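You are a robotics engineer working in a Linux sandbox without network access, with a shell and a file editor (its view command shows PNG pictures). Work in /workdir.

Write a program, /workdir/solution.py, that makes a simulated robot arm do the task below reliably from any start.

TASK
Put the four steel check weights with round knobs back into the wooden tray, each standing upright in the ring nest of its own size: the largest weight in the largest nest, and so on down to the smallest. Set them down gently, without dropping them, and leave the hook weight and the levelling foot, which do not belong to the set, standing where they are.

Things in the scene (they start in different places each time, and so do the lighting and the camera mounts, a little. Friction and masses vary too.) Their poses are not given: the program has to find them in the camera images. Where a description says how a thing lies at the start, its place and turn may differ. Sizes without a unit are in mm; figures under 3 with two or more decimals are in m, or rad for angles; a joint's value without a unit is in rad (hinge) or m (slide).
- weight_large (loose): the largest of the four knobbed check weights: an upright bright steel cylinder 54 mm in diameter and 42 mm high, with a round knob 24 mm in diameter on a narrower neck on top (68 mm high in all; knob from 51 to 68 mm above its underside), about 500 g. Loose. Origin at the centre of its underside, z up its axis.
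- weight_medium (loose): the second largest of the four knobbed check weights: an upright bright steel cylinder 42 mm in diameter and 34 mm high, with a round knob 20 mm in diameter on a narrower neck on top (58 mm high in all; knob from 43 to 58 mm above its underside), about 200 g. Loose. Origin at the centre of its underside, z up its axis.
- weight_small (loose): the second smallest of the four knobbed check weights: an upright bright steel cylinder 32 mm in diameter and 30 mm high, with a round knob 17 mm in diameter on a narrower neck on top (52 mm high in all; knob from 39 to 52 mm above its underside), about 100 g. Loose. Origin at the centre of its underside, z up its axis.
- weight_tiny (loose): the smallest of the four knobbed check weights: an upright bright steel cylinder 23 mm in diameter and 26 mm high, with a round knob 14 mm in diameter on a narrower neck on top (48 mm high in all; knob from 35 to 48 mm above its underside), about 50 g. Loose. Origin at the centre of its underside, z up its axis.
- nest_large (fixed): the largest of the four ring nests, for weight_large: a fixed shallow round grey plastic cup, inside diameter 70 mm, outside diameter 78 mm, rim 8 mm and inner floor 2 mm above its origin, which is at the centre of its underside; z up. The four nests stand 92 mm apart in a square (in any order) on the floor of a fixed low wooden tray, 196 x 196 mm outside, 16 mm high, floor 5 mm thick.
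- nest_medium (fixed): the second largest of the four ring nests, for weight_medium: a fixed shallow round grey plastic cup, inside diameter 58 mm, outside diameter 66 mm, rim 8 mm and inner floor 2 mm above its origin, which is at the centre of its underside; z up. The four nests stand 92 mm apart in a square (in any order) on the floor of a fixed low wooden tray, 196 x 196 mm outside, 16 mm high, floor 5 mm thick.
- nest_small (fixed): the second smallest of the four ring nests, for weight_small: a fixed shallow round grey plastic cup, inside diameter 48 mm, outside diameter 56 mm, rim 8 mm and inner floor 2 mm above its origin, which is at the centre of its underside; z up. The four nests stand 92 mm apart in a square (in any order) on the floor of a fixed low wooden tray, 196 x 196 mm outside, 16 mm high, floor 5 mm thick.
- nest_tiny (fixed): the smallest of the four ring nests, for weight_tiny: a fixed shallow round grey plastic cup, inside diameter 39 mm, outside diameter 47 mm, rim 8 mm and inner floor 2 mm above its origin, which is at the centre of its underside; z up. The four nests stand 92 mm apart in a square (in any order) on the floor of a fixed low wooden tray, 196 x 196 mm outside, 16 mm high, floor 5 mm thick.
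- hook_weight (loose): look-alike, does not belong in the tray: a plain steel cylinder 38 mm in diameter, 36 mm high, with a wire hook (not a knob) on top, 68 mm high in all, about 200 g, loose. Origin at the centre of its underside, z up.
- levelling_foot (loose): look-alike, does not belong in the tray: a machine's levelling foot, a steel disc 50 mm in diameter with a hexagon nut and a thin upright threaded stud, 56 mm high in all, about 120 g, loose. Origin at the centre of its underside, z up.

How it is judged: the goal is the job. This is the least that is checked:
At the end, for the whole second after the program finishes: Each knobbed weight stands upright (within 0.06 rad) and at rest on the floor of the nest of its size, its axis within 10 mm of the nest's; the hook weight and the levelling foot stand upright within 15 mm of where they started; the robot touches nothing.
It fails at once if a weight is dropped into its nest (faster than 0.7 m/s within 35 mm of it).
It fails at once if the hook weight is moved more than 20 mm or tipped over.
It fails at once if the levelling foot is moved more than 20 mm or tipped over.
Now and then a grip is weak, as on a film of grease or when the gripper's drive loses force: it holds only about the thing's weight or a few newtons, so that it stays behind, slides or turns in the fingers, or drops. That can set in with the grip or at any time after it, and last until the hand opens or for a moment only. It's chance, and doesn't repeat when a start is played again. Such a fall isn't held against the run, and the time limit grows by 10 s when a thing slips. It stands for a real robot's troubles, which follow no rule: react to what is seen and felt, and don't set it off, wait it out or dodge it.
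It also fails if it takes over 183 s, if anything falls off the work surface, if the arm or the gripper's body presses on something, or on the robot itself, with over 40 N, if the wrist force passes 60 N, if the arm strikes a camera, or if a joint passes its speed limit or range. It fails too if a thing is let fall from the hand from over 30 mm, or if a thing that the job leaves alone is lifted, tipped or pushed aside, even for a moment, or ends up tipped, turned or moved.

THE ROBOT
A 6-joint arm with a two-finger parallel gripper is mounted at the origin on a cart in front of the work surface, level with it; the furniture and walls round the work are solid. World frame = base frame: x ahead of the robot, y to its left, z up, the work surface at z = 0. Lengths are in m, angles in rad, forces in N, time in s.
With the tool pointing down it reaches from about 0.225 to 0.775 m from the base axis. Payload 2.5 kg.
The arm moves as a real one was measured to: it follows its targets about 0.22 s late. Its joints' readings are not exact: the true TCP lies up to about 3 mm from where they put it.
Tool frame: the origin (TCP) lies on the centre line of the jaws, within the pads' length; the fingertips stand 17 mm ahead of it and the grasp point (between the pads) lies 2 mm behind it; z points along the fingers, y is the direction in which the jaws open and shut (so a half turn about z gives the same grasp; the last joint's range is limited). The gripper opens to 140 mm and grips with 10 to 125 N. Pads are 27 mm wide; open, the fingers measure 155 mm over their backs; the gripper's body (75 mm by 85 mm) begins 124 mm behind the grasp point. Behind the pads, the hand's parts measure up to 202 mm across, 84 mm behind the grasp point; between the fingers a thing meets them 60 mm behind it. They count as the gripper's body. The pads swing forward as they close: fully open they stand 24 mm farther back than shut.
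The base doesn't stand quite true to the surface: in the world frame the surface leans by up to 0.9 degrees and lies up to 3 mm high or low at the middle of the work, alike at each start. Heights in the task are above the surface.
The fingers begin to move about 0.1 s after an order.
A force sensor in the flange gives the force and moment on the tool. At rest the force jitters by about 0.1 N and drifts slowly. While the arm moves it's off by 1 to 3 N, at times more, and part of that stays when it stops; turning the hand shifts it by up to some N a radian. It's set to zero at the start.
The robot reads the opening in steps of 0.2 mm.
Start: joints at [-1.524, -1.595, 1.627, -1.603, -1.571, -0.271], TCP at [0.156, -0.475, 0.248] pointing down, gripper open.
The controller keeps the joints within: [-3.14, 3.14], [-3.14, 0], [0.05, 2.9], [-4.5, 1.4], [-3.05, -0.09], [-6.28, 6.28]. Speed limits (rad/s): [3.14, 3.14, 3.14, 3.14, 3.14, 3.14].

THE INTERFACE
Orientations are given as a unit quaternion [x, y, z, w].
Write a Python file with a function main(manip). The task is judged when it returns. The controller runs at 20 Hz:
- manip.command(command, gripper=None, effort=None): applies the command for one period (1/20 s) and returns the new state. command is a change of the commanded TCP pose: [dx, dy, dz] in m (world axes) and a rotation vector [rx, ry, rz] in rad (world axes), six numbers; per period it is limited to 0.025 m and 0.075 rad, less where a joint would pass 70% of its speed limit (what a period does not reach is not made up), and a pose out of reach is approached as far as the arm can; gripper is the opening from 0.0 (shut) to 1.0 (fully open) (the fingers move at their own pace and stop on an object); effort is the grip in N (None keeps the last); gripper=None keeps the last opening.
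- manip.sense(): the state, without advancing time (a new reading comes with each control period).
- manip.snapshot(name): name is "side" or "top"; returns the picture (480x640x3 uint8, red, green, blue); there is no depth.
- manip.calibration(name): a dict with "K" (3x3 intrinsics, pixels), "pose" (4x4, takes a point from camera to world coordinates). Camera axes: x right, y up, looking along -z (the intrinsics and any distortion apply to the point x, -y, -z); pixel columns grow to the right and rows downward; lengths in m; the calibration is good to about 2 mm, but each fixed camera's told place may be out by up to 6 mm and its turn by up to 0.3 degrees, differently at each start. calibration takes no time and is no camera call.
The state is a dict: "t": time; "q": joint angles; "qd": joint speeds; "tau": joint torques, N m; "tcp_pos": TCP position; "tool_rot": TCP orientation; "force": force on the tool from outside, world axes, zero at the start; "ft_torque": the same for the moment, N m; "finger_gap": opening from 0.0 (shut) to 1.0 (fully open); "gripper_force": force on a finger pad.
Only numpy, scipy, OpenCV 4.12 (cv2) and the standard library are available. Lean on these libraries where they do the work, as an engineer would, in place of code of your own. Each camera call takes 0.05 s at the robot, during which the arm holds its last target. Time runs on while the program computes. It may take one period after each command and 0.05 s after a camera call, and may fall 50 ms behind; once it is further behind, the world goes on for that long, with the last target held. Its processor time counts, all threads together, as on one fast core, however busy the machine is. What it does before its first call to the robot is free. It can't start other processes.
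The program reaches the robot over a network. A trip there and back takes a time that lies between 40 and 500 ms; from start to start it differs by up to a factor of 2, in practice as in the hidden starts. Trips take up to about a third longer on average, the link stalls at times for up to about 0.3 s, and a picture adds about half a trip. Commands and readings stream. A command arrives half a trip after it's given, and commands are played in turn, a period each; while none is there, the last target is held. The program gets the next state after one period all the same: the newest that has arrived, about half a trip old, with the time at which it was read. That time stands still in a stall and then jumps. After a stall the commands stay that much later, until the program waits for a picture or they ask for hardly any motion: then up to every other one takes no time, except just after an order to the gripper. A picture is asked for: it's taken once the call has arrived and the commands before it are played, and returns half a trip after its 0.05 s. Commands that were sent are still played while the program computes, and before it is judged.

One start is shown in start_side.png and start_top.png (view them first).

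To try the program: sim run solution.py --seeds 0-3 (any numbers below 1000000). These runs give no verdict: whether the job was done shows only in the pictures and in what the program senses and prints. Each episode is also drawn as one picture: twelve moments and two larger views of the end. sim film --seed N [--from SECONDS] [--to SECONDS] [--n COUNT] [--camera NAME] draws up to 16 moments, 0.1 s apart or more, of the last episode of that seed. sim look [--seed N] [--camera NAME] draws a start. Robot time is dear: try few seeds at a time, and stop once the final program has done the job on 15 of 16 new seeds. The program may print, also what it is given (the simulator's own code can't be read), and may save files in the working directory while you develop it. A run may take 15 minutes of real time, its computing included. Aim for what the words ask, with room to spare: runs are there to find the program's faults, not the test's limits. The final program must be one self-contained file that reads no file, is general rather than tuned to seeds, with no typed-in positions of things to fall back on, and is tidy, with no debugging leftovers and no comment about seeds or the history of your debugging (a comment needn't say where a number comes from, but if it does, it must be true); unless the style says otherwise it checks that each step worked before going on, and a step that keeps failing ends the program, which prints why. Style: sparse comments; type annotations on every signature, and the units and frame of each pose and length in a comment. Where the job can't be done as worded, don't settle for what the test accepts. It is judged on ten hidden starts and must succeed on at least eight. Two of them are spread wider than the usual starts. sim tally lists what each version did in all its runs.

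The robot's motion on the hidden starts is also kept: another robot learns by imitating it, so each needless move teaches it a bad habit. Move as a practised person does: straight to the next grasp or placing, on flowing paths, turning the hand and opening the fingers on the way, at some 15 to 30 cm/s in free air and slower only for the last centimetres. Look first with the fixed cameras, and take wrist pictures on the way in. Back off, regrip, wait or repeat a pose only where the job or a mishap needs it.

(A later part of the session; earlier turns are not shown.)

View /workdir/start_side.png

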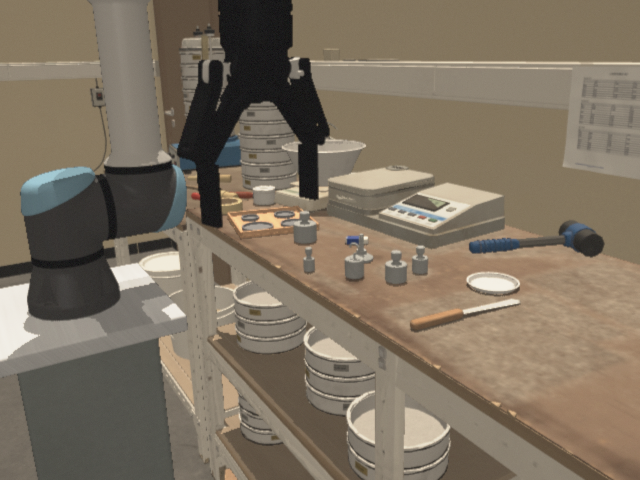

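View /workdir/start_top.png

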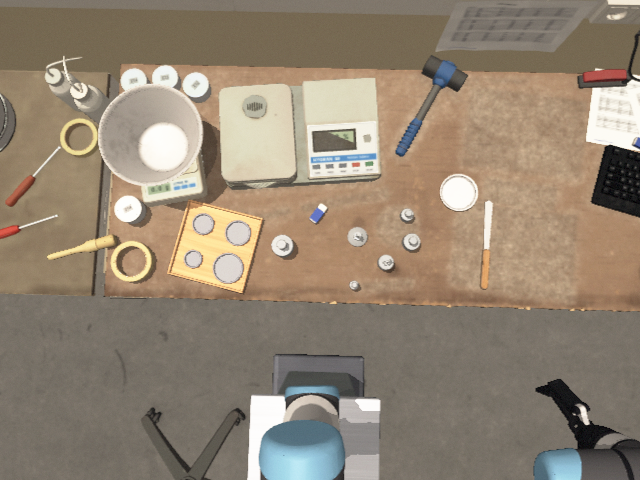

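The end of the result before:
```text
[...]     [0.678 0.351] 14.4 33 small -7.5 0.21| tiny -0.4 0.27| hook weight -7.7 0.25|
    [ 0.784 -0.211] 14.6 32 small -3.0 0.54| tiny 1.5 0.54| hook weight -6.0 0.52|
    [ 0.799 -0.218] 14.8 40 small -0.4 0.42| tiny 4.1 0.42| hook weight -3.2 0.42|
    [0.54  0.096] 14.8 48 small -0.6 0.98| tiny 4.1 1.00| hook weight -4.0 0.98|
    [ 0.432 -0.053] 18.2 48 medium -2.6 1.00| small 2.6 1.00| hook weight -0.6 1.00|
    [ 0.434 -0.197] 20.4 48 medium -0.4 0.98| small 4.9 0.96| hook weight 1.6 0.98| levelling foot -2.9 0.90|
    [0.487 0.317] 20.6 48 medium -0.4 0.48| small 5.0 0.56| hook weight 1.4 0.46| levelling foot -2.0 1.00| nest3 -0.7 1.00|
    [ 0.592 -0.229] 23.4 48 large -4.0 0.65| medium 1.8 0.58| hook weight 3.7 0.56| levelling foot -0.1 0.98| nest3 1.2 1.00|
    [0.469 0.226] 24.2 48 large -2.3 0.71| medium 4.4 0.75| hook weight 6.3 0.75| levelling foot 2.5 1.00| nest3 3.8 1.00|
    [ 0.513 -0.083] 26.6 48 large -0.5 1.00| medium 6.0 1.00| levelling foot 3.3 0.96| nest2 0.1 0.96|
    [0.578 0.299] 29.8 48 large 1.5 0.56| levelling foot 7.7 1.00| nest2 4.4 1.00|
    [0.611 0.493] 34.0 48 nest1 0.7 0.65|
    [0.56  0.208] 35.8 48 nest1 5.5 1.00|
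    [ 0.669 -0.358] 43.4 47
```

```bash
cd /workdir; cat perc.py > exp1.py; cat >> exp1.py <<'E'

import pickle,time
def survey(o):
    P=o.round_patches(); out={}
    for i,r in enumerate(NEST_RADII):
        F=[o.fit(p,np.array([[.005,r],[.013,r]])) for p in P if abs(r-p.radius)<.006 and p.centre[1]>.1]
        out[i]=min(F,key=lambda f:abs(f[1]+.001)/.001+10*(1-f[2]))[0]
    for s in WEIGHTS+LOOKALIKES:
        F=[o.fit(p,s.discs()) for p in P if abs(s.radius-p.radius)<.006 and p.centre[1]<.1]
        out[s.name]=min(F,key=lambda f:abs(f[1]+.0007)/.001+10*(1-f[2]))[0]
    return out
def main(manip):
    cam=Camera(manip.calibration('top'));S=survey(Overhead(cam,manip.snapshot('top')));print(S)
    st=manip.sense();L=[];pos=st['tcp_pos'].copy();rot=Rotation.from_quat(st['tool_rot']);tag='';pics=[]
    def step(p=None,r=None,g=None,e=None):
        nonlocal pos,rot,st
        p=pos if p is None else p;r=rot if r is None else r
        st=manip.command(np.r_[p-pos,(r*rot.inv()).as_rotvec()],g,e);pos,rot=p,r
        L.append(dict(st,cmd=p,g=g,tag=tag))
    def arc(p1,a,b,r1=None,g=None):
        p0=pos.copy();r0=rot;rv=((r1 or rot)*rot.inv()).as_rotvec()
        t=np.linspace(0,1,300)[:,None];up=np.array([0,0,1.])
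        C=[p0,p0+a*up,p0+a*up,p1+b*up,p1+b*up,p1]
        X=sum(c*k*t**i*(1-t)**(5-i) for i,(c,k) in enumerate(zip(C,(1,5,10,10,5,1))))
        s=np.r_[0,np.cumsum(np.linalg.norm(np.diff(X,axis=0),axis=1))];n=int(s[-1]/.17*20)+6
        for u in np.linspace(0,1,n)[1:]:
            w=u*u*(3-2*u);step(np.array([np.interp(w*s[-1],s,X[:,k]) for k in range(3)]),Rotation.from_rotvec(rv*min(1,w*1.3))*r0,g)
    R=Rotation.from_matrix([[1,0,0],[0,-1,0],[0,0,-1]])
    for i,w in enumerate(WEIGHTS):
        d=2*w.radius;tag='go%d'%i
        z=.017+.017
        arc(np.r_[S[w.name],z],.10 if i else 0,.12,R,(d+.028)/.14)
        tag='settle%d'%i
        for _ in range(18):step()
        tag='close%d'%i
        for g in np.arange(d+.028,d-.006,-.0015):step(g=g/.14,e=25)
        for _ in range(12):step(g=0)
        tag='carry%d'%i
        arc(np.r_[S[i],z+.007+.009],.13,.12)
        for _ in range(14):step()
        tag='down%d'%i;f0=st['force'][2]
        for k in range(90):
            step(pos-[0,0,.00025])
            if st['force'][2]-f0>10:break
        for _ in range(10):step()
        tag='open%d'%i
        for _ in range(12):step(g=(d+.016)/.14)
        pics.append((manip.snapshot('side'),manip.snapshot('top')))
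    tag='end';arc(np.array([.4,-.1,.2]),.1,0)
    for _ in range(10):step()
    pics.append((manip.snapshot('side'),manip.snapshot('top')))
    pickle.dump((S,L,pics),open('/workdir/data/exp_%d.pkl'%time.time_ns(),'wb'))
E
sim run exp1.py --seeds 0-1; ls pics
```

```text
seed 0: ran (60.88 s, 0.17 s of it while the program computed)
  peaks (forces smoothed over 0.04 s; joint_speed as a share of its limit): {'wrist_N': 45.62, 'joint_speed': 0.17}
  printed:
    {0: array([0.49017687, 0.28338616]), 1: array([0.46772217, 0.19379202]), 2: array([0.5793695 , 0.26112552]), 3: array([0.55681307, 0.17170587]), 'large': array([ 0.51881279, -0.22667114]), 'medium': array([ 0.45671143, -0.31598568]), 'small': array([ 0.43225389, -0.05836623]), 'tiny': array([ 0.63995154, -0.07596088]), 'hook weight': array([ 0.59625694, -0.23247123]), 'levelling foot': array([ 0.44687405, -0.1263159 ])}
seed 1: ran (63.78 s, 0.17 s of it while the program computed)
  peaks (forces smoothed over 0.04 s; joint_speed as a share of its limit): {'wrist_N': 33.67, 'joint_speed': 0.17}
  printed:
    {0: array([0.47537561, 0.17811861]), 1: array([0.56489646, 0.19874191]), 2: array([0.45485827, 0.26792769]), 3: array([0.54460334, 0.28845576]), 'large': array([ 0.49896612, -0.22873992]), 'medium': array([ 0.53944504, -0.34983251]), 'small': array([ 0.6035896 , -0.19205955]), 'tiny': array([ 0.4369664 , -0.03989382]), 'hook weight': array([0.45179479, 0.01655765]), 'levelling foot': array([ 0.54542673, -0.02516248])}
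seed 0 drawn, picture: /workdir/pics/film_26_0.png
seed 1 drawn, picture: /workdir/pics/film_26_1.png
2 run
film_26_0.png
film_26_1.png
look_1.png
look_2.png
m0.png
m1.png
z.png
```

View /workdir/pics/film_26_0.png

```bash
cd /workdir; python3 -c "import matplotlib" ; cat > an2.py <<'E'
import pickle,glob,numpy as np,cv2
np.set_printoptions(precision=2,suppress=True,linewidth=200)
F=sorted(glob.glob('data/exp_*'))
S,L,pics=pickle.load(open(F[0],'rb'));print(S['large'])
def show(tag,a=0,b=None,k=1):
    print(tag)
    for s in [s for s in L if s['tag']==tag][a:b:k]:print('%.2f'%s['t'],s['cmd']*1e3,(s['tcp_pos']-s['cmd'])*1e3,'g %.1f %.1f gf %.1f'%((s['g'] or 0)*140,s['finger_gap']*140,s['gripper_force']),s['force'],s['ft_torque']*100)
show('go0',-12,None,2);show('settle0');show('close0');show('carry0',0,None,3);show('down0',0,None,2);show('open0');show('close1');show('close3',0,None,2)
for f in F:
  S,L,pics=pickle.load(open(f,'rb'))
  for i in range(4):
    l=[s for s in L if s['tag']=='down%d'%i];f0=l[0]['force'][2];print(i,l[0]['cmd'],[(round(s['tcp_pos'][2]*1e3,1),round(s['force'][2]-f0,1)) for s in l if s['force'][2]-f0>.6][:6])
E
python3 an2.py | sed 's/np.float64//g'
```

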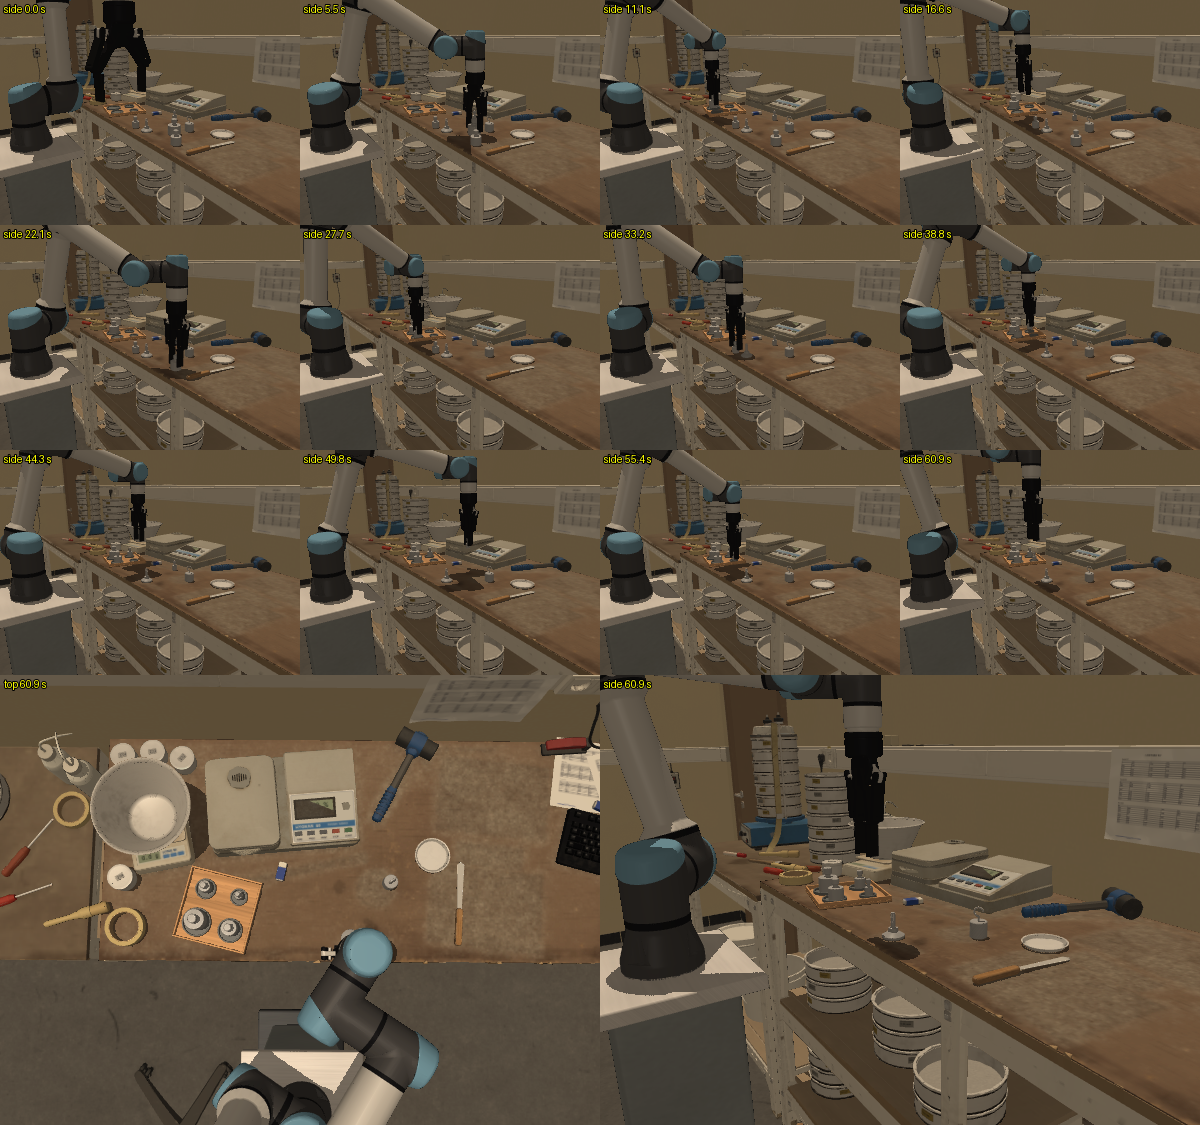

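```text
[ 0.52 -0.23]
go0
3.19 [ 517.56 -227.53   72.06] [-31.72 -22.68  57.77] g 82.0 82.0 gf 0.0 [-10.08  -4.97   0.5 ] [-13.08  30.45   8.34]
3.29 [ 518.45 -226.92   60.08] [-21.04 -15.25  57.52] g 82.0 82.0 gf 0.0 [-9.98 -4.49 -0.11] [-11.81  30.42   8.86]
3.41 [ 518.73 -226.73   50.12] [-11.4   -8.47  51.74] g 82.0 82.0 gf 0.0 [-10.87  -4.57   0.23] [-11.84  31.39   8.82]
3.50 [ 518.8  -226.68   42.4 ] [-6.41 -4.92 46.77] g 82.0 82.0 gf 0.0 [-9.65 -3.84 -0.39] [-11.02  30.36   8.44]
3.61 [ 518.81 -226.67   37.09] [-2.92 -2.39 37.77] g 82.0 82.0 gf 0.0 [-10.29  -4.52  -1.46] [-15.21  31.66   8.31]
3.70 [ 518.81 -226.67   34.35] [-1.39 -1.23 29.62] g 82.0 82.0 gf 0.0 [-10.13  -4.66  -0.07] [-14.24  31.9    8.13]
settle0
3.81 [ 518.81 -226.67   34.  ] [-0.54 -0.53 19.06] g 0.0 82.0 gf 0.0 [-10.01  -5.01  -0.62] [-16.11  33.33   8.27]
3.83 [ 518.81 -226.67   34.  ] [-0.43 -0.43 16.88] g 0.0 82.0 gf 0.0 [-10.    -4.89   0.22] [-14.16  33.67   8.67]
3.88 [ 518.81 -226.67   34.  ] [-0.28 -0.29 12.97] g 0.0 82.0 gf 0.0 [-9.73 -4.77 -0.25] [-15.67  33.06   7.69]
3.96 [ 518.81 -226.67   34.  ] [-0.16 -0.14  8.15] g 0.0 82.0 gf 0.0 [-10.47  -4.36  -0.11] [-14.55  35.78   9.01]
4.01 [ 518.81 -226.67   34.  ] [-0.1  -0.09  5.7 ] g 0.0 82.0 gf 0.0 [-10.18  -3.93  -0.16] [-13.68  35.32   8.86]
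4.05 [ 518.81 -226.67   34.  ] [-0.08 -0.05  4.11] g 0.0 82.0 gf 0.0 [-10.26  -4.21  -0.38] [-12.98  35.74   8.37]
4.11 [ 518.81 -226.67   34.  ] [-0.09 -0.    2.51] g 0.0 82.0 gf 0.0 [-10.03  -4.38   0.01] [-15.51  34.21   7.79]
4.16 [ 518.81 -226.67   34.  ] [-0.07  0.01  1.63] g 0.0 82.0 gf 0.0 [-10.05  -4.93   0.01] [-13.65  34.28   8.4 ]
4.21 [ 518.81 -226.67   34.  ] [-0.05  0.01  1.06] g 0.0 82.0 gf 0.0 [-10.    -4.37  -0.05] [-13.69  34.05   8.63]
4.25 [ 518.81 -226.67   34.  ] [-0.03  0.01  0.73] g 0.0 82.0 gf 0.0 [-9.77 -4.48  0.24] [-15.28  32.47   7.94]
4.28 [ 518.81 -226.67   34.  ] [-0.03  0.    0.59] g 0.0 82.0 gf 0.0 [-9.74 -4.49  0.2 ] [-15.44  33.6    8.06]
4.35 [ 518.81 -226.67   34.  ] [-0.02  0.    0.3 ] g 0.0 82.0 gf 0.0 [-10.04  -4.73  -0.18] [-15.29  34.35   8.19]
4.41 [ 518.81 -226.67   34.  ] [-0.01  0.    0.18] g 0.0 82.0 gf 0.0 [-10.02  -4.37  -0.2 ] [-16.1   34.61   7.98]
4.46 [ 518.81 -226.67   34.  ] [-0.01  0.    0.11] g 0.0 82.0 gf 0.0 [-10.05  -4.56  -0.17] [-15.59  34.65   8.77]
4.50 [ 518.81 -226.67   34.  ] [-0.01  0.    0.07] g 0.0 82.0 gf 0.0 [-9.91 -4.56 -0.12] [-15.14  34.62   8.81]
4.55 [ 518.81 -226.67   34.  ] [-0.    0.    0.05] g 0.0 82.0 gf 0.0 [-10.    -4.44  -0.01] [-15.3   34.02   8.06]
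4.59 [ 518.81 -226.67   34.  ] [-0.    0.    0.03] g 0.0 82.0 gf 0.0 [-9.88 -4.49 -0.26] [-15.27  33.75   8.01]
4.64 [ 518.81 -226.67   34.  ] [0.   0.01 0.01] g 0.0 82.0 gf 0.0 [-9.96 -4.73 -0.07] [-15.38  33.96   8.05]
close0
4.67 [ 518.81 -226.67   34.  ] [-0.    0.01  0.01] g 82.0 82.0 gf 0.0 [-10.16  -4.43  -0.36] [-15.3   33.81   7.6 ]
4.72 [ 518.81 -226.67   34.  ] [-0.    0.01 -0.  ] g 80.5 82.0 gf 0.0 [-9.95 -4.51 -0.24] [-15.1   35.34   7.8 ]
4.81 [ 518.81 -226.67   34.  ] [-0. -0.  0.] g 79.0 82.0 gf 0.0 [-10.26  -4.73  -0.15] [-16.03  34.73   7.34]
4.85 [ 518.81 -226.67   34.  ] [-0.    0.01 -0.  ] g 77.5 82.0 gf 0.0 [-10.09  -4.79  -0.24] [-16.9   33.55   7.98]
4.90 [ 518.81 -226.67   34.  ] [ 0.  0. -0.] g 76.0 82.0 gf 0.0 [-10.05  -4.45  -0.28] [-15.42  34.57   8.12]
4.96 [ 518.81 -226.67   34.  ] [ 0.  0. -0.] g 74.5 82.0 gf 0.0 [-10.15  -4.51  -0.17] [-15.79  34.55   7.75]
5.01 [ 518.81 -226.67   34.  ] [-0.    0.01 -0.01] g 73.0 81.4 gf 0.0 [-10.06  -4.65  -0.24] [-15.75  33.58   8.48]
5.05 [ 518.81 -226.67   34.  ] [ 0. -0. -0.] g 71.5 80.6 gf 0.0 [-10.33  -4.59  -0.  ] [-15.29  35.24   8.07]
5.11 [ 518.81 -226.67   34.  ] [-0.    0.01 -0.01] g 70.0 78.4 gf 0.0 [-10.21  -4.76   0.05] [-15.44  33.78   7.79]
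5.16 [ 518.81 -226.67   34.  ] [-0.    0.01 -0.01] g 68.5 76.9 gf 0.0 [-10.36  -4.71  -0.27] [-15.76  34.     8.71]
5.21 [ 518.81 -226.67   34.  ] [ 0.  0. -0.] g 67.0 75.3 gf 0.0 [-10.1   -4.65  -0.28] [-16.23  33.48   8.5 ]
5.26 [ 518.81 -226.67   34.  ] [-0.    0.01 -0.01] g 65.5 73.9 gf 0.0 [-10.1   -4.7   -0.07] [-16.2   34.44   8.36]
5.30 [ 518.81 -226.67   34.  ] [-0.    0.01 -0.01] g 64.0 73.0 gf 0.0 [-10.06  -4.47  -0.28] [-16.19  34.66   7.64]
5.34 [ 518.81 -226.67   34.  ] [-0.    0.01 -0.01] g 62.5 71.6 gf 0.0 [-10.12  -4.75   0.01] [-15.6   34.3    8.29]
5.41 [ 518.81 -226.67   34.  ] [ 0.  0. -0.] g 61.0 69.4 gf 0.0 [-10.16  -4.5   -0.1 ] [-15.81  33.85   8.17]
5.46 [ 518.81 -226.67   34.  ] [ 0.  0. -0.] g 59.5 67.9 gf 0.0 [-10.23  -4.94  -0.16] [-16.19  34.47   8.42]
5.51 [ 518.81 -226.67   34.  ] [-0.    0.01 -0.01] g 58.0 66.3 gf 0.0 [-10.15  -4.66  -0.03] [-14.53  34.64   8.68]
5.55 [ 518.81 -226.67   34.  ] [ 0.    0.01 -0.01] g 56.5 65.6 gf 0.0 [-10.08  -4.8    0.16] [-15.63  34.66   7.84]
5.58 [ 518.81 -226.67   34.  ] [ 0.  0. -0.] g 55.0 64.3 gf 0.0 [-10.1   -4.71  -0.16] [-15.71  33.7    7.93]
5.66 [ 518.81 -226.67   34.  ] [-0.    0.01 -0.01] g 53.5 62.6 gf 0.0 [-9.91 -4.66 -0.2 ] [-15.44  34.17   8.62]
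5.69 [ 518.81 -226.67   34.  ] [-0.    0.   -0.01] g 52.0 61.2 gf 0.0 [-10.22  -4.74  -0.12] [-15.89  34.99   8.9 ]
5.74 [ 518.81 -226.67   34.  ] [-0.    0.01 -0.01] g 50.5 59.7 gf 0.0 [-9.93 -4.6  -0.08] [-15.83  35.18   7.95]
5.80 [ 518.81 -226.67   34.  ] [-0.    0.   -0.01] g 49.0 58.1 gf 0.0 [-10.2   -4.6   -0.25] [-16.01  35.17   7.15]
5.85 [ 518.81 -226.67   34.  ] [-0.    0.   -0.01] g 0.0 56.6 gf 0.0 [-10.14  -4.73  -0.14] [-14.69  34.16   7.07]
5.90 [ 518.81 -226.67   34.  ] [ 0.  0. -0.] g 0.0 55.0 gf 0.0 [-10.15  -4.65  -0.05] [-15.74  33.28   8.07]
5.96 [ 518.81 -226.67   34.  ] [0.03 0.05 0.04] g 0.0 53.6 gf 4.7 [-10.59  -3.81   1.13] [15.23 50.92  8.41]
6.01 [ 518.81 -226.67   34.  ] [0.1  0.   0.19] g 0.0 52.9 gf 21.6 [-11.13  -3.55   3.12] [25.92 65.15  9.59]
6.04 [ 518.81 -226.67   34.  ] [0.1  0.   0.21] g 0.0 52.7 gf 24.5 [-11.08  -3.73   3.87] [27.5  67.69  8.96]
6.09 [ 518.81 -226.67   34.  ] [ 0.1  -0.    0.21] g 0.0 52.7 gf 24.5 [-10.98  -3.77   3.69] [25.69 66.35  8.73]
6.15 [ 518.81 -226.67   34.  ] [ 0.1  -0.    0.22] g 0.0 52.7 gf 24.5 [-10.9   -3.74   3.53] [26.27 65.41  8.92]
6.20 [ 518.81 -226.67   34.  ] [ 0.1  -0.01  0.22] g 0.0 52.7 gf 24.5 [-11.07  -3.54   3.73] [26.51 66.33  8.89]
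6.26 [ 518.81 -226.67   34.  ] [0.1  0.   0.21] g 0.0 52.7 gf 24.5 [-11.1   -3.55   3.62] [26.05 65.61  9.15]
6.31 [ 518.81 -226.67   34.  ] [ 0.1  -0.    0.22] g 0.0 52.7 gf 24.5 [-11.23  -3.61   3.48] [25.54 65.9   8.86]
6.36 [ 518.81 -226.67   34.  ] [ 0.1  -0.01  0.22] g 0.0 52.7 gf 24.5 [-11.06  -3.63   3.51] [25.8  65.69  9.65]
6.41 [ 518.81 -226.67   34.  ] [0.1  0.   0.22] g 0.0 52.7 gf 24.5 [-11.03  -3.53   3.6 ] [26.15 66.48  9.88]
carry0
6.45 [ 518.81 -226.67   34.29] [ 0.1  -0.   -0.08] g 0.0 52.7 gf 24.5 [-11.18  -3.56   3.64] [26.33 65.7   9.46]
6.61 [ 518.81 -226.67   38.59] [ 0.1  -0.01 -4.37] g 0.0 52.7 gf 24.5 [-10.97  -3.41   3.42] [26.06 66.1  10.19]
6.71 [ 518.81 -226.62   47.7 ] [  0.1   -0.06 -13.47] g 0.0 52.7 gf 24.6 [-11.03  -3.72   2.68] [20.26 56.21  9.11]
6.89 [ 518.79 -226.21   61.21] [ -0.37  -0.16 -26.02] g 0.0 52.5 gf 25.5 [-10.18  -4.38  -5.73] [-14.01  33.65   7.87]
7.05 [ 518.68 -224.31   78.64] [ -0.26  -2.03 -37.81] g 0.0 52.5 gf 25.5 [-10.27  -5.02  -6.27] [-15.76  33.34   8.51]
7.21 [ 518.32 -217.84   98.72] [  0.14  -8.36 -47.34] g 0.0 52.5 gf 25.5 [-10.29  -4.29  -6.71] [-15.96  30.75   7.73]
7.34 [ 517.46 -202.62  117.55] [  1.03 -22.84 -53.65] g 0.0 52.5 gf 25.5 [-9.62 -5.25 -6.52] [-19.8   32.36   8.39]
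7.51 [ 516.15 -179.32  131.41] [  2.24 -42.46 -47.97] g 0.0 52.5 gf 25.5 [-10.27  -4.37  -6.51] [-24.49  30.44   7.83]
7.66 [ 514.58 -151.27  140.89] [  3.43 -61.08 -38.41] g 0.0 52.5 gf 25.5 [-10.25  -5.52  -6.06] [-29.2   30.86   7.76]
7.78 [ 512.84 -120.31  147.53] [  4.55 -79.23 -31.67] g 0.0 52.5 gf 25.5 [-10.23  -4.8   -5.79] [-26.67  32.08   8.49]
7.93 [510.99 -87.34 152.24] [  5.19 -88.19 -22.1 ] g 0.0 52.5 gf 25.5 [-10.09  -4.02  -5.36] [-23.47  31.33   7.91]
8.10 [509.06 -52.94 155.56] [  5.49 -91.67 -14.88] g 0.0 52.5 gf 25.5 [-9.84 -4.8  -5.39] [-20.17  31.7    8.2 ]
8.23 [507.07 -17.59 157.76] [  6.02 -99.59 -11.11] g 0.0 52.5 gf 25.5 [-10.31  -5.35  -5.01] [-21.21  32.58   7.74]
8.41 [505.06  18.27 159.  ] [  5.97 -96.99  -6.87] g 0.0 52.5 gf 25.5 [-10.22  -5.26  -5.53] [-18.91  31.57   8.11]
8.56 [503.04  54.22 159.35] [  6.11 -98.5   -4.07] g 0.0 52.5 gf 25.5 [-10.28  -5.35  -5.6 ] [-16.3   33.28   8.87]
8.69 [501.04  89.83 158.79] [   6.38 -102.77   -1.66] g 0.0 52.5 gf 25.5 [-10.36  -5.2   -5.81] [-16.39  31.86   8.06]
8.85 [499.09 124.68 157.24] [  6.25 -99.98   1.09] g 0.0 52.5 gf 25.5 [-10.8   -4.49  -6.45] [-15.25  32.62   7.7 ]
8.99 [497.2  158.35 154.53] [  6.25 -99.94   4.01] g 0.0 52.5 gf 25.5 [-10.41  -5.47  -4.77] [-14.3   32.35   7.59]
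9.15 [495.4  190.33 150.31] [  5.92 -94.67   7.45] g 0.0 52.5 gf 25.5 [-9.59 -4.57 -5.39] [-12.53  31.19   8.7 ]
9.31 [493.74 220.   143.98] [  5.51 -88.02  11.9 ] g 0.0 52.5 gf 25.5 [-10.4   -5.56  -6.21] [-13.03  32.57   8.51]
9.42 [492.26 246.32 134.4 ] [  5.61 -90.3   19.38] g 0.0 52.5 gf 25.5 [-10.14  -5.25  -5.33] [-15.52  33.48   8.36]
9.60 [491.1  266.94 119.87] [  4.52 -72.31  28.41] g 0.0 52.5 gf 25.5 [-9.17 -5.6  -4.58] [-12.46  33.05   8.15]
9.76 [490.46 278.4  100.95] [  3.37 -53.43  39.7 ] g 0.0 52.5 gf 25.5 [-9.83 -4.69 -5.3 ] [-9.5  32.16  8.78]
9.88 [490.24 282.31  82.61] [  2.43 -37.77  49.81] g 0.0 52.5 gf 25.5 [-10.53  -4.35  -5.09] [-6.42 33.36  8.55]
10.04 [490.19 283.23  67.73] [  1.07 -17.54  48.02] g 0.0 52.5 gf 25.5 [-10.33  -3.24  -5.58] [ 1.1  33.87  8.28]
10.19 [490.18 283.38  57.11] [ 0.36 -7.05 40.87] g 0.0 52.5 gf 25.5 [-10.45  -3.44  -5.37] [-3.12 32.93  8.68]
10.36 [490.18 283.39  51.17] [-0.07 -2.14 28.09] g 0.0 52.5 gf 25.5 [-10.21  -5.16  -5.58] [-9.59 32.05  8.5 ]
10.51 [490.18 283.39  50.  ] [-0.27 -0.7  15.78] g 0.0 52.5 gf 25.5 [-10.26  -4.58  -5.5 ] [-11.6   33.14   8.14]
10.65 [490.18 283.39  50.  ] [-0.39 -0.3   6.79] g 0.0 52.5 gf 25.5 [-9.67 -4.95 -5.46] [-14.28  30.81   8.4 ]
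10.79 [490.18 283.39  50.  ] [-0.45 -0.18  1.93] g 0.0 52.5 gf 25.5 [-10.79  -4.87  -5.62] [-13.2   32.73   7.92]
10.94 [490.18 283.39  50.  ] [-0.43 -0.14  0.16] g 0.0 52.5 gf 25.5 [-10.18  -4.5   -5.67] [-13.23  32.49   9.27]
11.10 [490.18 283.39  50.  ] [-0.41 -0.12 -0.35] g 0.0 52.5 gf 25.5 [-10.19  -4.74  -5.75] [-13.47  32.75   8.06]
down0
11.18 [490.18 283.39  49.75] [-0.41 -0.12 -0.19] g 0.0 52.5 gf 25.5 [-10.23  -4.47  -5.91] [-14.55  32.44   8.01]
11.30 [490.18 283.39  49.25] [-0.41 -0.11  0.26] g 0.0 52.5 gf 25.5 [-10.34  -4.55  -5.76] [-14.6   32.24   8.25]
11.41 [490.18 283.39  48.75] [-0.41 -0.12  0.74] g 0.0 52.5 gf 25.5 [-10.32  -4.73  -5.82] [-14.05  33.4    8.32]
11.50 [490.18 283.39  48.25] [-0.4  -0.11  1.18] g 0.0 52.5 gf 25.5 [-10.52  -4.39  -6.04] [-14.65  33.54   8.33]
11.61 [490.18 283.39  47.75] [-0.4  -0.11  1.39] g 0.0 52.5 gf 25.5 [-10.57  -4.5   -5.74] [-12.95  32.8    9.17]
11.70 [490.18 283.39  47.25] [-0.4  -0.11  1.53] g 0.0 52.5 gf 25.5 [-10.32  -4.58  -5.86] [-13.26  32.12   8.23]
11.81 [490.18 283.39  46.75] [-0.41 -0.11  1.53] g 0.0 52.5 gf 25.5 [-10.11  -4.52  -5.72] [-14.5   31.67   8.43]
11.91 [490.18 283.39  46.25] [-0.41 -0.12  1.55] g 0.0 52.5 gf 25.5 [-9.84 -4.62 -5.53] [-14.45  30.71   7.63]
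12.01 [490.18 283.39  45.75] [-0.41 -0.12  1.56] g 0.0 52.5 gf 25.5 [-9.78 -4.91 -6.13] [-14.07  30.17   7.65]
12.09 [490.18 283.39  45.25] [-0.41 -0.12  1.64] g 0.0 52.5 gf 25.5 [-9.59 -4.49 -5.62] [-14.04  31.92   8.3 ]
12.21 [490.18 283.39  44.75] [-0.41 -0.11  1.56] g 0.0 52.5 gf 25.5 [-10.16  -4.61  -5.61] [-13.86  31.63   8.24]
12.28 [490.18 283.39  44.25] [-0.41 -0.12  1.69] g 0.0 52.5 gf 25.5 [-10.18  -4.44  -5.8 ] [-12.94  31.81   8.16]
12.41 [490.18 283.39  43.75] [-0.41 -0.12  1.56] g 0.0 52.5 gf 25.5 [-10.66  -4.21  -5.71] [-13.08  33.04   8.17]
12.50 [490.18 283.39  43.25] [-0.41 -0.12  1.61] g 0.0 52.5 gf 25.5 [-9.79 -4.27 -5.38] [-13.32  30.72   8.71]
12.61 [490.18 283.39  42.75] [-0.41 -0.12  1.57] g 0.0 52.5 gf 25.5 [-9.96 -4.25 -5.46] [-12.98  31.52   7.21]
12.70 [490.18 283.39  42.25] [-0.4  -0.11  1.61] g 0.0 52.5 gf 25.5 [-9.88 -4.29 -5.65] [-12.76  31.33   8.13]
12.80 [490.18 283.39  41.75] [-0.41 -0.12  1.61] g 0.0 52.5 gf 25.8 [-10.85  -4.36  -2.23] [-18.79  63.38   9.07]
12.90 [490.18 283.39  41.25] [-0.16 -0.02  1.99] g 0.0 52.5 gf 26.2 [-11.6   -5.03   2.95] [-25.6   88.99  10.56]
12.98 [490.18 283.39  41.  ] [0.05 0.05 2.16] g 0.0 52.5 gf 26.5 [-12.6   -5.8    7.66] [-33.21 121.27  11.58]
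13.10 [490.18 283.39  41.  ] [0.33 0.15 2.06] g 0.0 52.5 gf 27.0 [-13.78  -6.03  13.85] [-46.06 168.02  10.47]
13.19 [490.18 283.39  41.  ] [0.55 0.22 1.98] g 0.0 52.5 gf 27.4 [-15.08  -6.34  19.5 ] [-59.92 209.89   9.48]
13.31 [490.18 283.39  41.  ] [0.78 0.3  1.91] g 0.0 52.5 gf 27.8 [-16.56  -7.1   24.38] [-77.3  251.46   8.86]
13.40 [490.18 283.39  41.  ] [0.87 0.34 1.89] g 0.0 52.5 gf 27.9 [-17.41  -7.18  26.19] [-82.93 267.41   8.8 ]
open0
13.51 [490.18 283.39  41.  ] [0.92 0.35 1.87] g 70.0 52.5 gf 28.0 [-17.62  -7.13  27.04] [-85.23 274.36   9.55]
13.54 [490.18 283.39  41.  ] [0.92 0.35 1.87] g 70.0 52.5 gf 28.0 [-17.84  -7.25  27.2 ] [-85.74 275.59   9.53]
13.59 [490.18 283.39  41.  ] [0.94 0.35 1.87] g 70.0 52.5 gf 28.0 [-17.67  -7.14  27.21] [-87.05 275.62   8.87]
13.63 [490.18 283.39  41.  ] [0.94 0.35 1.87] g 70.0 52.5 gf 28.0 [-17.68  -7.17  27.45] [-87.01 277.31   8.38]
13.68 [490.18 283.39  41.  ] [0.95 0.35 1.87] g 70.0 52.5 gf 28.0 [-17.63  -7.07  27.47] [-86.95 280.14   8.85]
13.72 [490.18 283.39  41.  ] [0.94 0.36 1.87] g 70.0 52.5 gf 28.0 [-18.14  -7.45  27.55] [-87.51 280.52   8.18]
13.81 [490.18 283.39  41.  ] [0.16 0.08 0.51] g 70.0 68.0 gf 0.0 [-10.83  -4.64   0.04] [-15.28  37.34   8.71]
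13.85 [490.18 283.39  41.  ] [0.03 0.03 0.2 ] g 70.0 69.9 gf 0.0 [-10.41  -4.42   0.25] [-14.27  35.08   8.2 ]
13.89 [490.18 283.39  41.  ] [0.   0.01 0.08] g 70.0 70.1 gf 0.0 [-10.29  -4.16   0.11] [-13.45  35.29   9.32]
13.94 [490.18 283.39  41.  ] [ 0.   -0.    0.03] g 70.0 70.1 gf 0.0 [-10.66  -4.27   0.36] [-13.19  34.86   8.79]
14.00 [490.18 283.39  41.  ] [0.   0.   0.01] g 70.0 70.1 gf 0.0 [-10.39  -4.18   0.38] [-13.55  35.2    8.91]
14.04 [490.18 283.39  41.  ] [-0.01  0.   -0.  ] g 70.0 70.1 gf 0.0 [-10.58  -4.06   0.43] [-13.61  35.36   9.02]
close1
20.02 [ 456.71 -315.99   34.  ] [0.   0.   0.01] g 70.0 70.1 gf 0.0 [-10.    -4.06   0.71] [-13.09  33.37   7.72]
20.08 [ 456.71 -315.99   34.  ] [-0.    0.01 -0.  ] g 68.5 70.1 gf 0.0 [-10.1   -4.09   0.62] [-13.14  33.34   7.83]
20.13 [ 456.71 -315.99   34.  ] [0. 0. 0.] g 67.0 70.1 gf 0.0 [-10.01  -4.07   0.72] [-13.7   33.06   7.94]
20.18 [ 456.71 -315.99   34.  ] [-0.    0.01 -0.  ] g 65.5 70.1 gf 0.0 [-9.82 -4.07  0.56] [-12.89  33.46   8.94]
20.22 [ 456.71 -315.99   34.  ] [-0.    0.01 -0.  ] g 64.0 70.1 gf 0.0 [-9.94 -4.13  0.72] [-13.15  33.47   7.93]
20.28 [ 456.71 -315.99   34.  ] [-0.  0. -0.] g 62.5 70.1 gf 0.0 [-10.1   -4.28   0.69] [-13.16  33.32   8.05]
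20.33 [ 456.71 -315.99   34.  ] [-0.01  0.01 -0.01] g 61.0 68.8 gf 0.0 [-9.87 -4.04  0.64] [-13.36  33.48   7.37]
20.38 [ 456.71 -315.99   34.  ] [-0.01  0.01 -0.01] g 59.5 67.3 gf 0.0 [-9.83 -4.08  0.63] [-13.75  34.22   8.55]
20.43 [ 456.71 -315.99   34.  ] [-0.01  0.   -0.01] g 58.0 65.7 gf 0.0 [-9.67 -4.29  0.57] [-12.88  33.41   8.66]
20.48 [ 456.71 -315.99   34.  ] [-0.01  0.01 -0.01] g 56.5 64.3 gf 0.0 [-9.79 -4.13  0.53] [-13.31  33.56   8.26]
20.52 [ 456.71 -315.99   34.  ] [-0.  0. -0.] g 55.0 64.0 gf 0.0 [-9.68 -4.11  0.73] [-13.54  33.5    7.89]
20.58 [ 456.71 -315.99   34.  ] [-0.    0.01 -0.01] g 53.5 61.8 gf 0.0 [-9.81 -3.99  0.64] [-13.89  33.4    7.37]
20.63 [ 456.71 -315.99   34.  ] [-0.    0.01 -0.01] g 52.0 60.4 gf 0.0 [-9.68 -4.29  0.49] [-13.57  32.09   7.06]
20.68 [ 456.71 -315.99   34.  ] [-0.01  0.   -0.01] g 50.5 58.9 gf 0.0 [-9.65 -4.33  0.78] [-13.37  32.25   7.99]
20.73 [ 456.71 -315.99   34.  ] [-0. -0. -0.] g 49.0 57.3 gf 0.0 [-9.8  -3.9   0.61] [-13.61  33.33   8.26]
20.78 [ 456.71 -315.99   34.  ] [ 0.  0. -0.] g 47.5 55.8 gf 0.0 [-9.84 -4.21  0.51] [-13.78  33.33   8.7 ]
20.83 [ 456.71 -315.99   34.  ] [ 0.  0. -0.] g 46.0 54.4 gf 0.0 [-9.85 -4.26  0.98] [-13.17  33.3    7.  ]
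20.85 [ 456.71 -315.99   34.  ] [ 0.  0. -0.] g 44.5 53.8 gf 0.0 [-9.89 -4.25  0.73] [-13.26  32.5    7.89]
20.93 [ 456.71 -315.99   34.  ] [-0.    0.01 -0.01] g 43.0 51.3 gf 0.0 [-9.69 -4.22  0.39] [-13.57  32.89   8.37]
20.98 [ 456.71 -315.99   34.  ] [-0.01  0.   -0.01] g 41.5 50.5 gf 0.0 [-9.8  -4.17  0.49] [-13.43  32.68   8.09]
21.02 [ 456.71 -315.99   34.  ] [ 0.    0.   -0.01] g 40.0 49.1 gf 0.0 [-10.01  -4.05   0.78] [-13.11  33.74   8.2 ]
21.06 [ 456.71 -315.99   34.  ] [ 0.  0. -0.] g 38.5 47.6 gf 0.0 [-9.79 -4.27  0.67] [-12.63  33.36   7.78]
21.12 [ 456.71 -315.99   34.  ] [-0.    0.01 -0.  ] g 37.0 46.0 gf 0.0 [-9.96 -3.94  0.4 ] [-13.13  33.49   7.88]
21.17 [ 456.71 -315.99   34.  ] [-0.  0. -0.] g 0.0 44.6 gf 0.0 [-9.9  -4.09  0.64] [-12.25  33.13   7.45]
21.23 [ 456.71 -315.99   34.  ] [ 0.   -0.05  0.01] g 0.0 42.3 gf 0.7 [-10.02  -7.41   1.74] [-95.09  43.8    8.25]
21.28 [ 456.71 -315.99   34.  ] [ 0.03 -0.06  0.07] g 0.0 41.1 gf 11.1 [-11.04  -2.95   7.83] [20.05 73.86  7.32]
21.32 [ 456.71 -315.99   34.  ] [ 0.09 -0.11  0.2 ] g 0.0 40.8 gf 18.2 [-10.58  -3.92   3.09] [ 5.22 55.07  8.41]
21.38 [ 456.71 -315.99   34.  ] [ 0.11 -0.14  0.25] g 0.0 40.3 gf 24.5 [-10.69  -3.93   4.34] [ 3.48 52.49  8.27]
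21.43 [ 456.71 -315.99   34.  ] [ 0.11 -0.13  0.24] g 0.0 40.3 gf 24.5 [-10.69  -3.99   3.9 ] [ 3.52 52.17  8.83]
21.47 [ 456.71 -315.99   34.  ] [ 0.11 -0.14  0.24] g 0.0 40.3 gf 24.5 [-10.79  -3.92   3.91] [ 3.07 51.69  8.7 ]
21.52 [ 456.71 -315.99   34.  ] [ 0.11 -0.13  0.25] g 0.0 40.3 gf 24.5 [-10.52  -3.62   4.04] [ 2.41 51.97  8.39]
21.57 [ 456.71 -315.99   34.  ] [ 0.11 -0.13  0.25] g 0.0 40.3 gf 24.5 [-10.47  -3.8    4.11] [ 3.27 50.76  8.76]
21.63 [ 456.71 -315.99   34.  ] [ 0.11 -0.13  0.25] g 0.0 40.3 gf 24.5 [-10.59  -3.95   3.93] [ 1.7  51.7   8.97]
21.68 [ 456.71 -315.99   34.  ] [ 0.11 -0.14  0.25] g 0.0 40.3 gf 24.5 [-10.53  -3.8    3.84] [ 2.26 51.21  8.35]
21.73 [ 456.71 -315.99   34.  ] [ 0.11 -0.14  0.24] g 0.0 40.3 gf 24.5 [-10.6   -3.78   3.87] [ 1.95 51.57  9.44]
close3
46.73 [639.95 -75.96  34.  ] [-0.01  0.01  0.02] g 51.0 51.0 gf 0.0 [-10.17  -4.9   -0.02] [-15.17  35.57   7.67]
46.83 [639.95 -75.96  34.  ] [-0.01 -0.    0.  ] g 48.0 51.0 gf 0.0 [-10.46  -4.63   0.11] [-16.09  34.82   8.08]
46.93 [639.95 -75.96  34.  ] [-0.01  0.01 -0.  ] g 45.0 51.0 gf 0.0 [-10.19  -4.65   0.07] [-16.02  34.63   8.01]
47.02 [639.95 -75.96  34.  ] [-0.01 -0.   -0.01] g 42.0 51.0 gf 0.0 [-10.41  -4.61  -0.02] [-15.56  35.74   8.38]
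47.14 [639.95 -75.96  34.  ] [-0.01 -0.   -0.01] g 39.0 46.8 gf 0.0 [-10.33  -4.59  -0.01] [-15.26  34.6    8.87]
47.24 [639.95 -75.96  34.  ] [-0.01  0.01 -0.01] g 36.0 43.7 gf 0.0 [-10.33  -4.54  -0.12] [-15.24  35.28   7.56]
47.33 [639.95 -75.96  34.  ] [-0.01  0.   -0.01] g 33.0 42.0 gf 0.0 [-10.35  -4.77   0.15] [-15.04  34.98   8.37]
47.42 [639.95 -75.96  34.  ] [-0.01  0.01 -0.01] g 30.0 39.2 gf 0.0 [-10.16  -4.64   0.11] [-15.18  35.64   8.55]
47.52 [639.95 -75.96  34.  ] [-0.01  0.   -0.02] g 27.0 36.1 gf 0.0 [-10.2   -4.54  -0.22] [-15.4   34.39   7.7 ]
47.62 [639.95 -75.96  34.  ] [-0.01  0.   -0.01] g 24.0 33.0 gf 0.0 [-10.25  -4.66  -0.08] [-16.13  35.3    8.6 ]
47.73 [639.95 -75.96  34.  ] [-0.01  0.01 -0.01] g 21.0 30.1 gf 0.0 [-10.4   -4.71   0.02] [-15.56  34.7    8.56]
47.83 [639.95 -75.96  34.  ] [-0.01  0.   -0.01] g 18.0 27.1 gf 0.0 [-10.3   -4.68   0.07] [-15.9   35.43   8.33]
47.94 [639.95 -75.96  34.  ] [-0.01  0.01 -0.01] g 0.0 24.0 gf 0.0 [-10.25  -4.64   0.14] [-15.41  34.96   8.52]
48.02 [639.95 -75.96  34.  ] [ 0.05 -0.01  0.09] g 0.0 21.5 gf 14.5 [-9.94 -4.48  1.24] [-14.64  39.15   8.01]
48.10 [639.95 -75.96  34.  ] [ 0.08 -0.03  0.15] g 0.0 20.8 gf 24.5 [-10.23  -4.76   1.56] [-14.69  41.32   8.54]
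48.21 [639.95 -75.96  34.  ] [ 0.09 -0.03  0.15] g 0.0 20.8 gf 24.5 [-10.31  -4.99   1.69] [-14.4   41.28   7.39]
48.32 [639.95 -75.96  34.  ] [ 0.09 -0.03  0.15] g 0.0 20.8 gf 24.5 [-10.59  -4.9    1.47] [-13.88  41.9    7.27]
48.42 [639.95 -75.96  34.  ] [ 0.09 -0.03  0.15] g 0.0 20.8 gf 24.5 [-10.64  -4.47   1.72] [-14.05  41.53   7.97]
0 [0.49 0.28 0.05] [((45.7), (0.6)), ((44.1), (0.7)), ((43.6), (0.6)), ((43.4), (3.7)), ((43.3), (6.2)), ((43.2), (8.9))]
1 [0.47 0.19 0.05] [((43.6), (3.5)), ((43.5), (6.2)), ((43.5), (6.6)), ((43.4), (12.5)), ((43.4), (12.5)), ((43.4), (12.5))]
2 [0.58 0.26 0.05] [((43.9), (4.9)), ((43.8), (7.1)), ((43.8), (9.7)), ((43.8), (10.9)), ((43.7), (13.6)), ((43.7), (16.4))]
3 [0.56 0.17 0.05] [((43.9), (0.7)), ((41.5), (3.5)), ((41.4), (4.9)), ((41.3), (10.0)), ((41.3), (13.0)), ((41.2), (16.0))]
0 [0.48 0.18 0.05] [((43.1), (5.5)), ((43.0), (9.0)), ((43.0), (10.7)), ((43.0), (15.4)), ((42.9), (19.1)), ((42.9), (20.0))]
1 [0.56 0.2  0.05] [((43.8), (3.3)), ((43.7), (4.2)), ((43.6), (3.9)), ((43.4), (4.1)), ((43.3), (4.2)), ((43.1), (4.2))]
2 [0.45 0.27 0.05] [((41.9), (3.7)), ((41.8), (6.6)), ((41.8), (10.3)), ((41.7), (13.5)), ((41.6), (16.7)), ((41.6), (19.5))]
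3 [0.54 0.29 0.05] [((45.1), (0.7)), ((44.9), (0.7)), ((44.3), (0.6)), ((43.6), (2.3)), ((43.5), (5.0)), ((43.5), (7.9))]
Traceback (most recent call last):
  File "<string>", line 1, in <module>
    import matplotlib
ModuleNotFoundError: No module named 'matplotlib'
```

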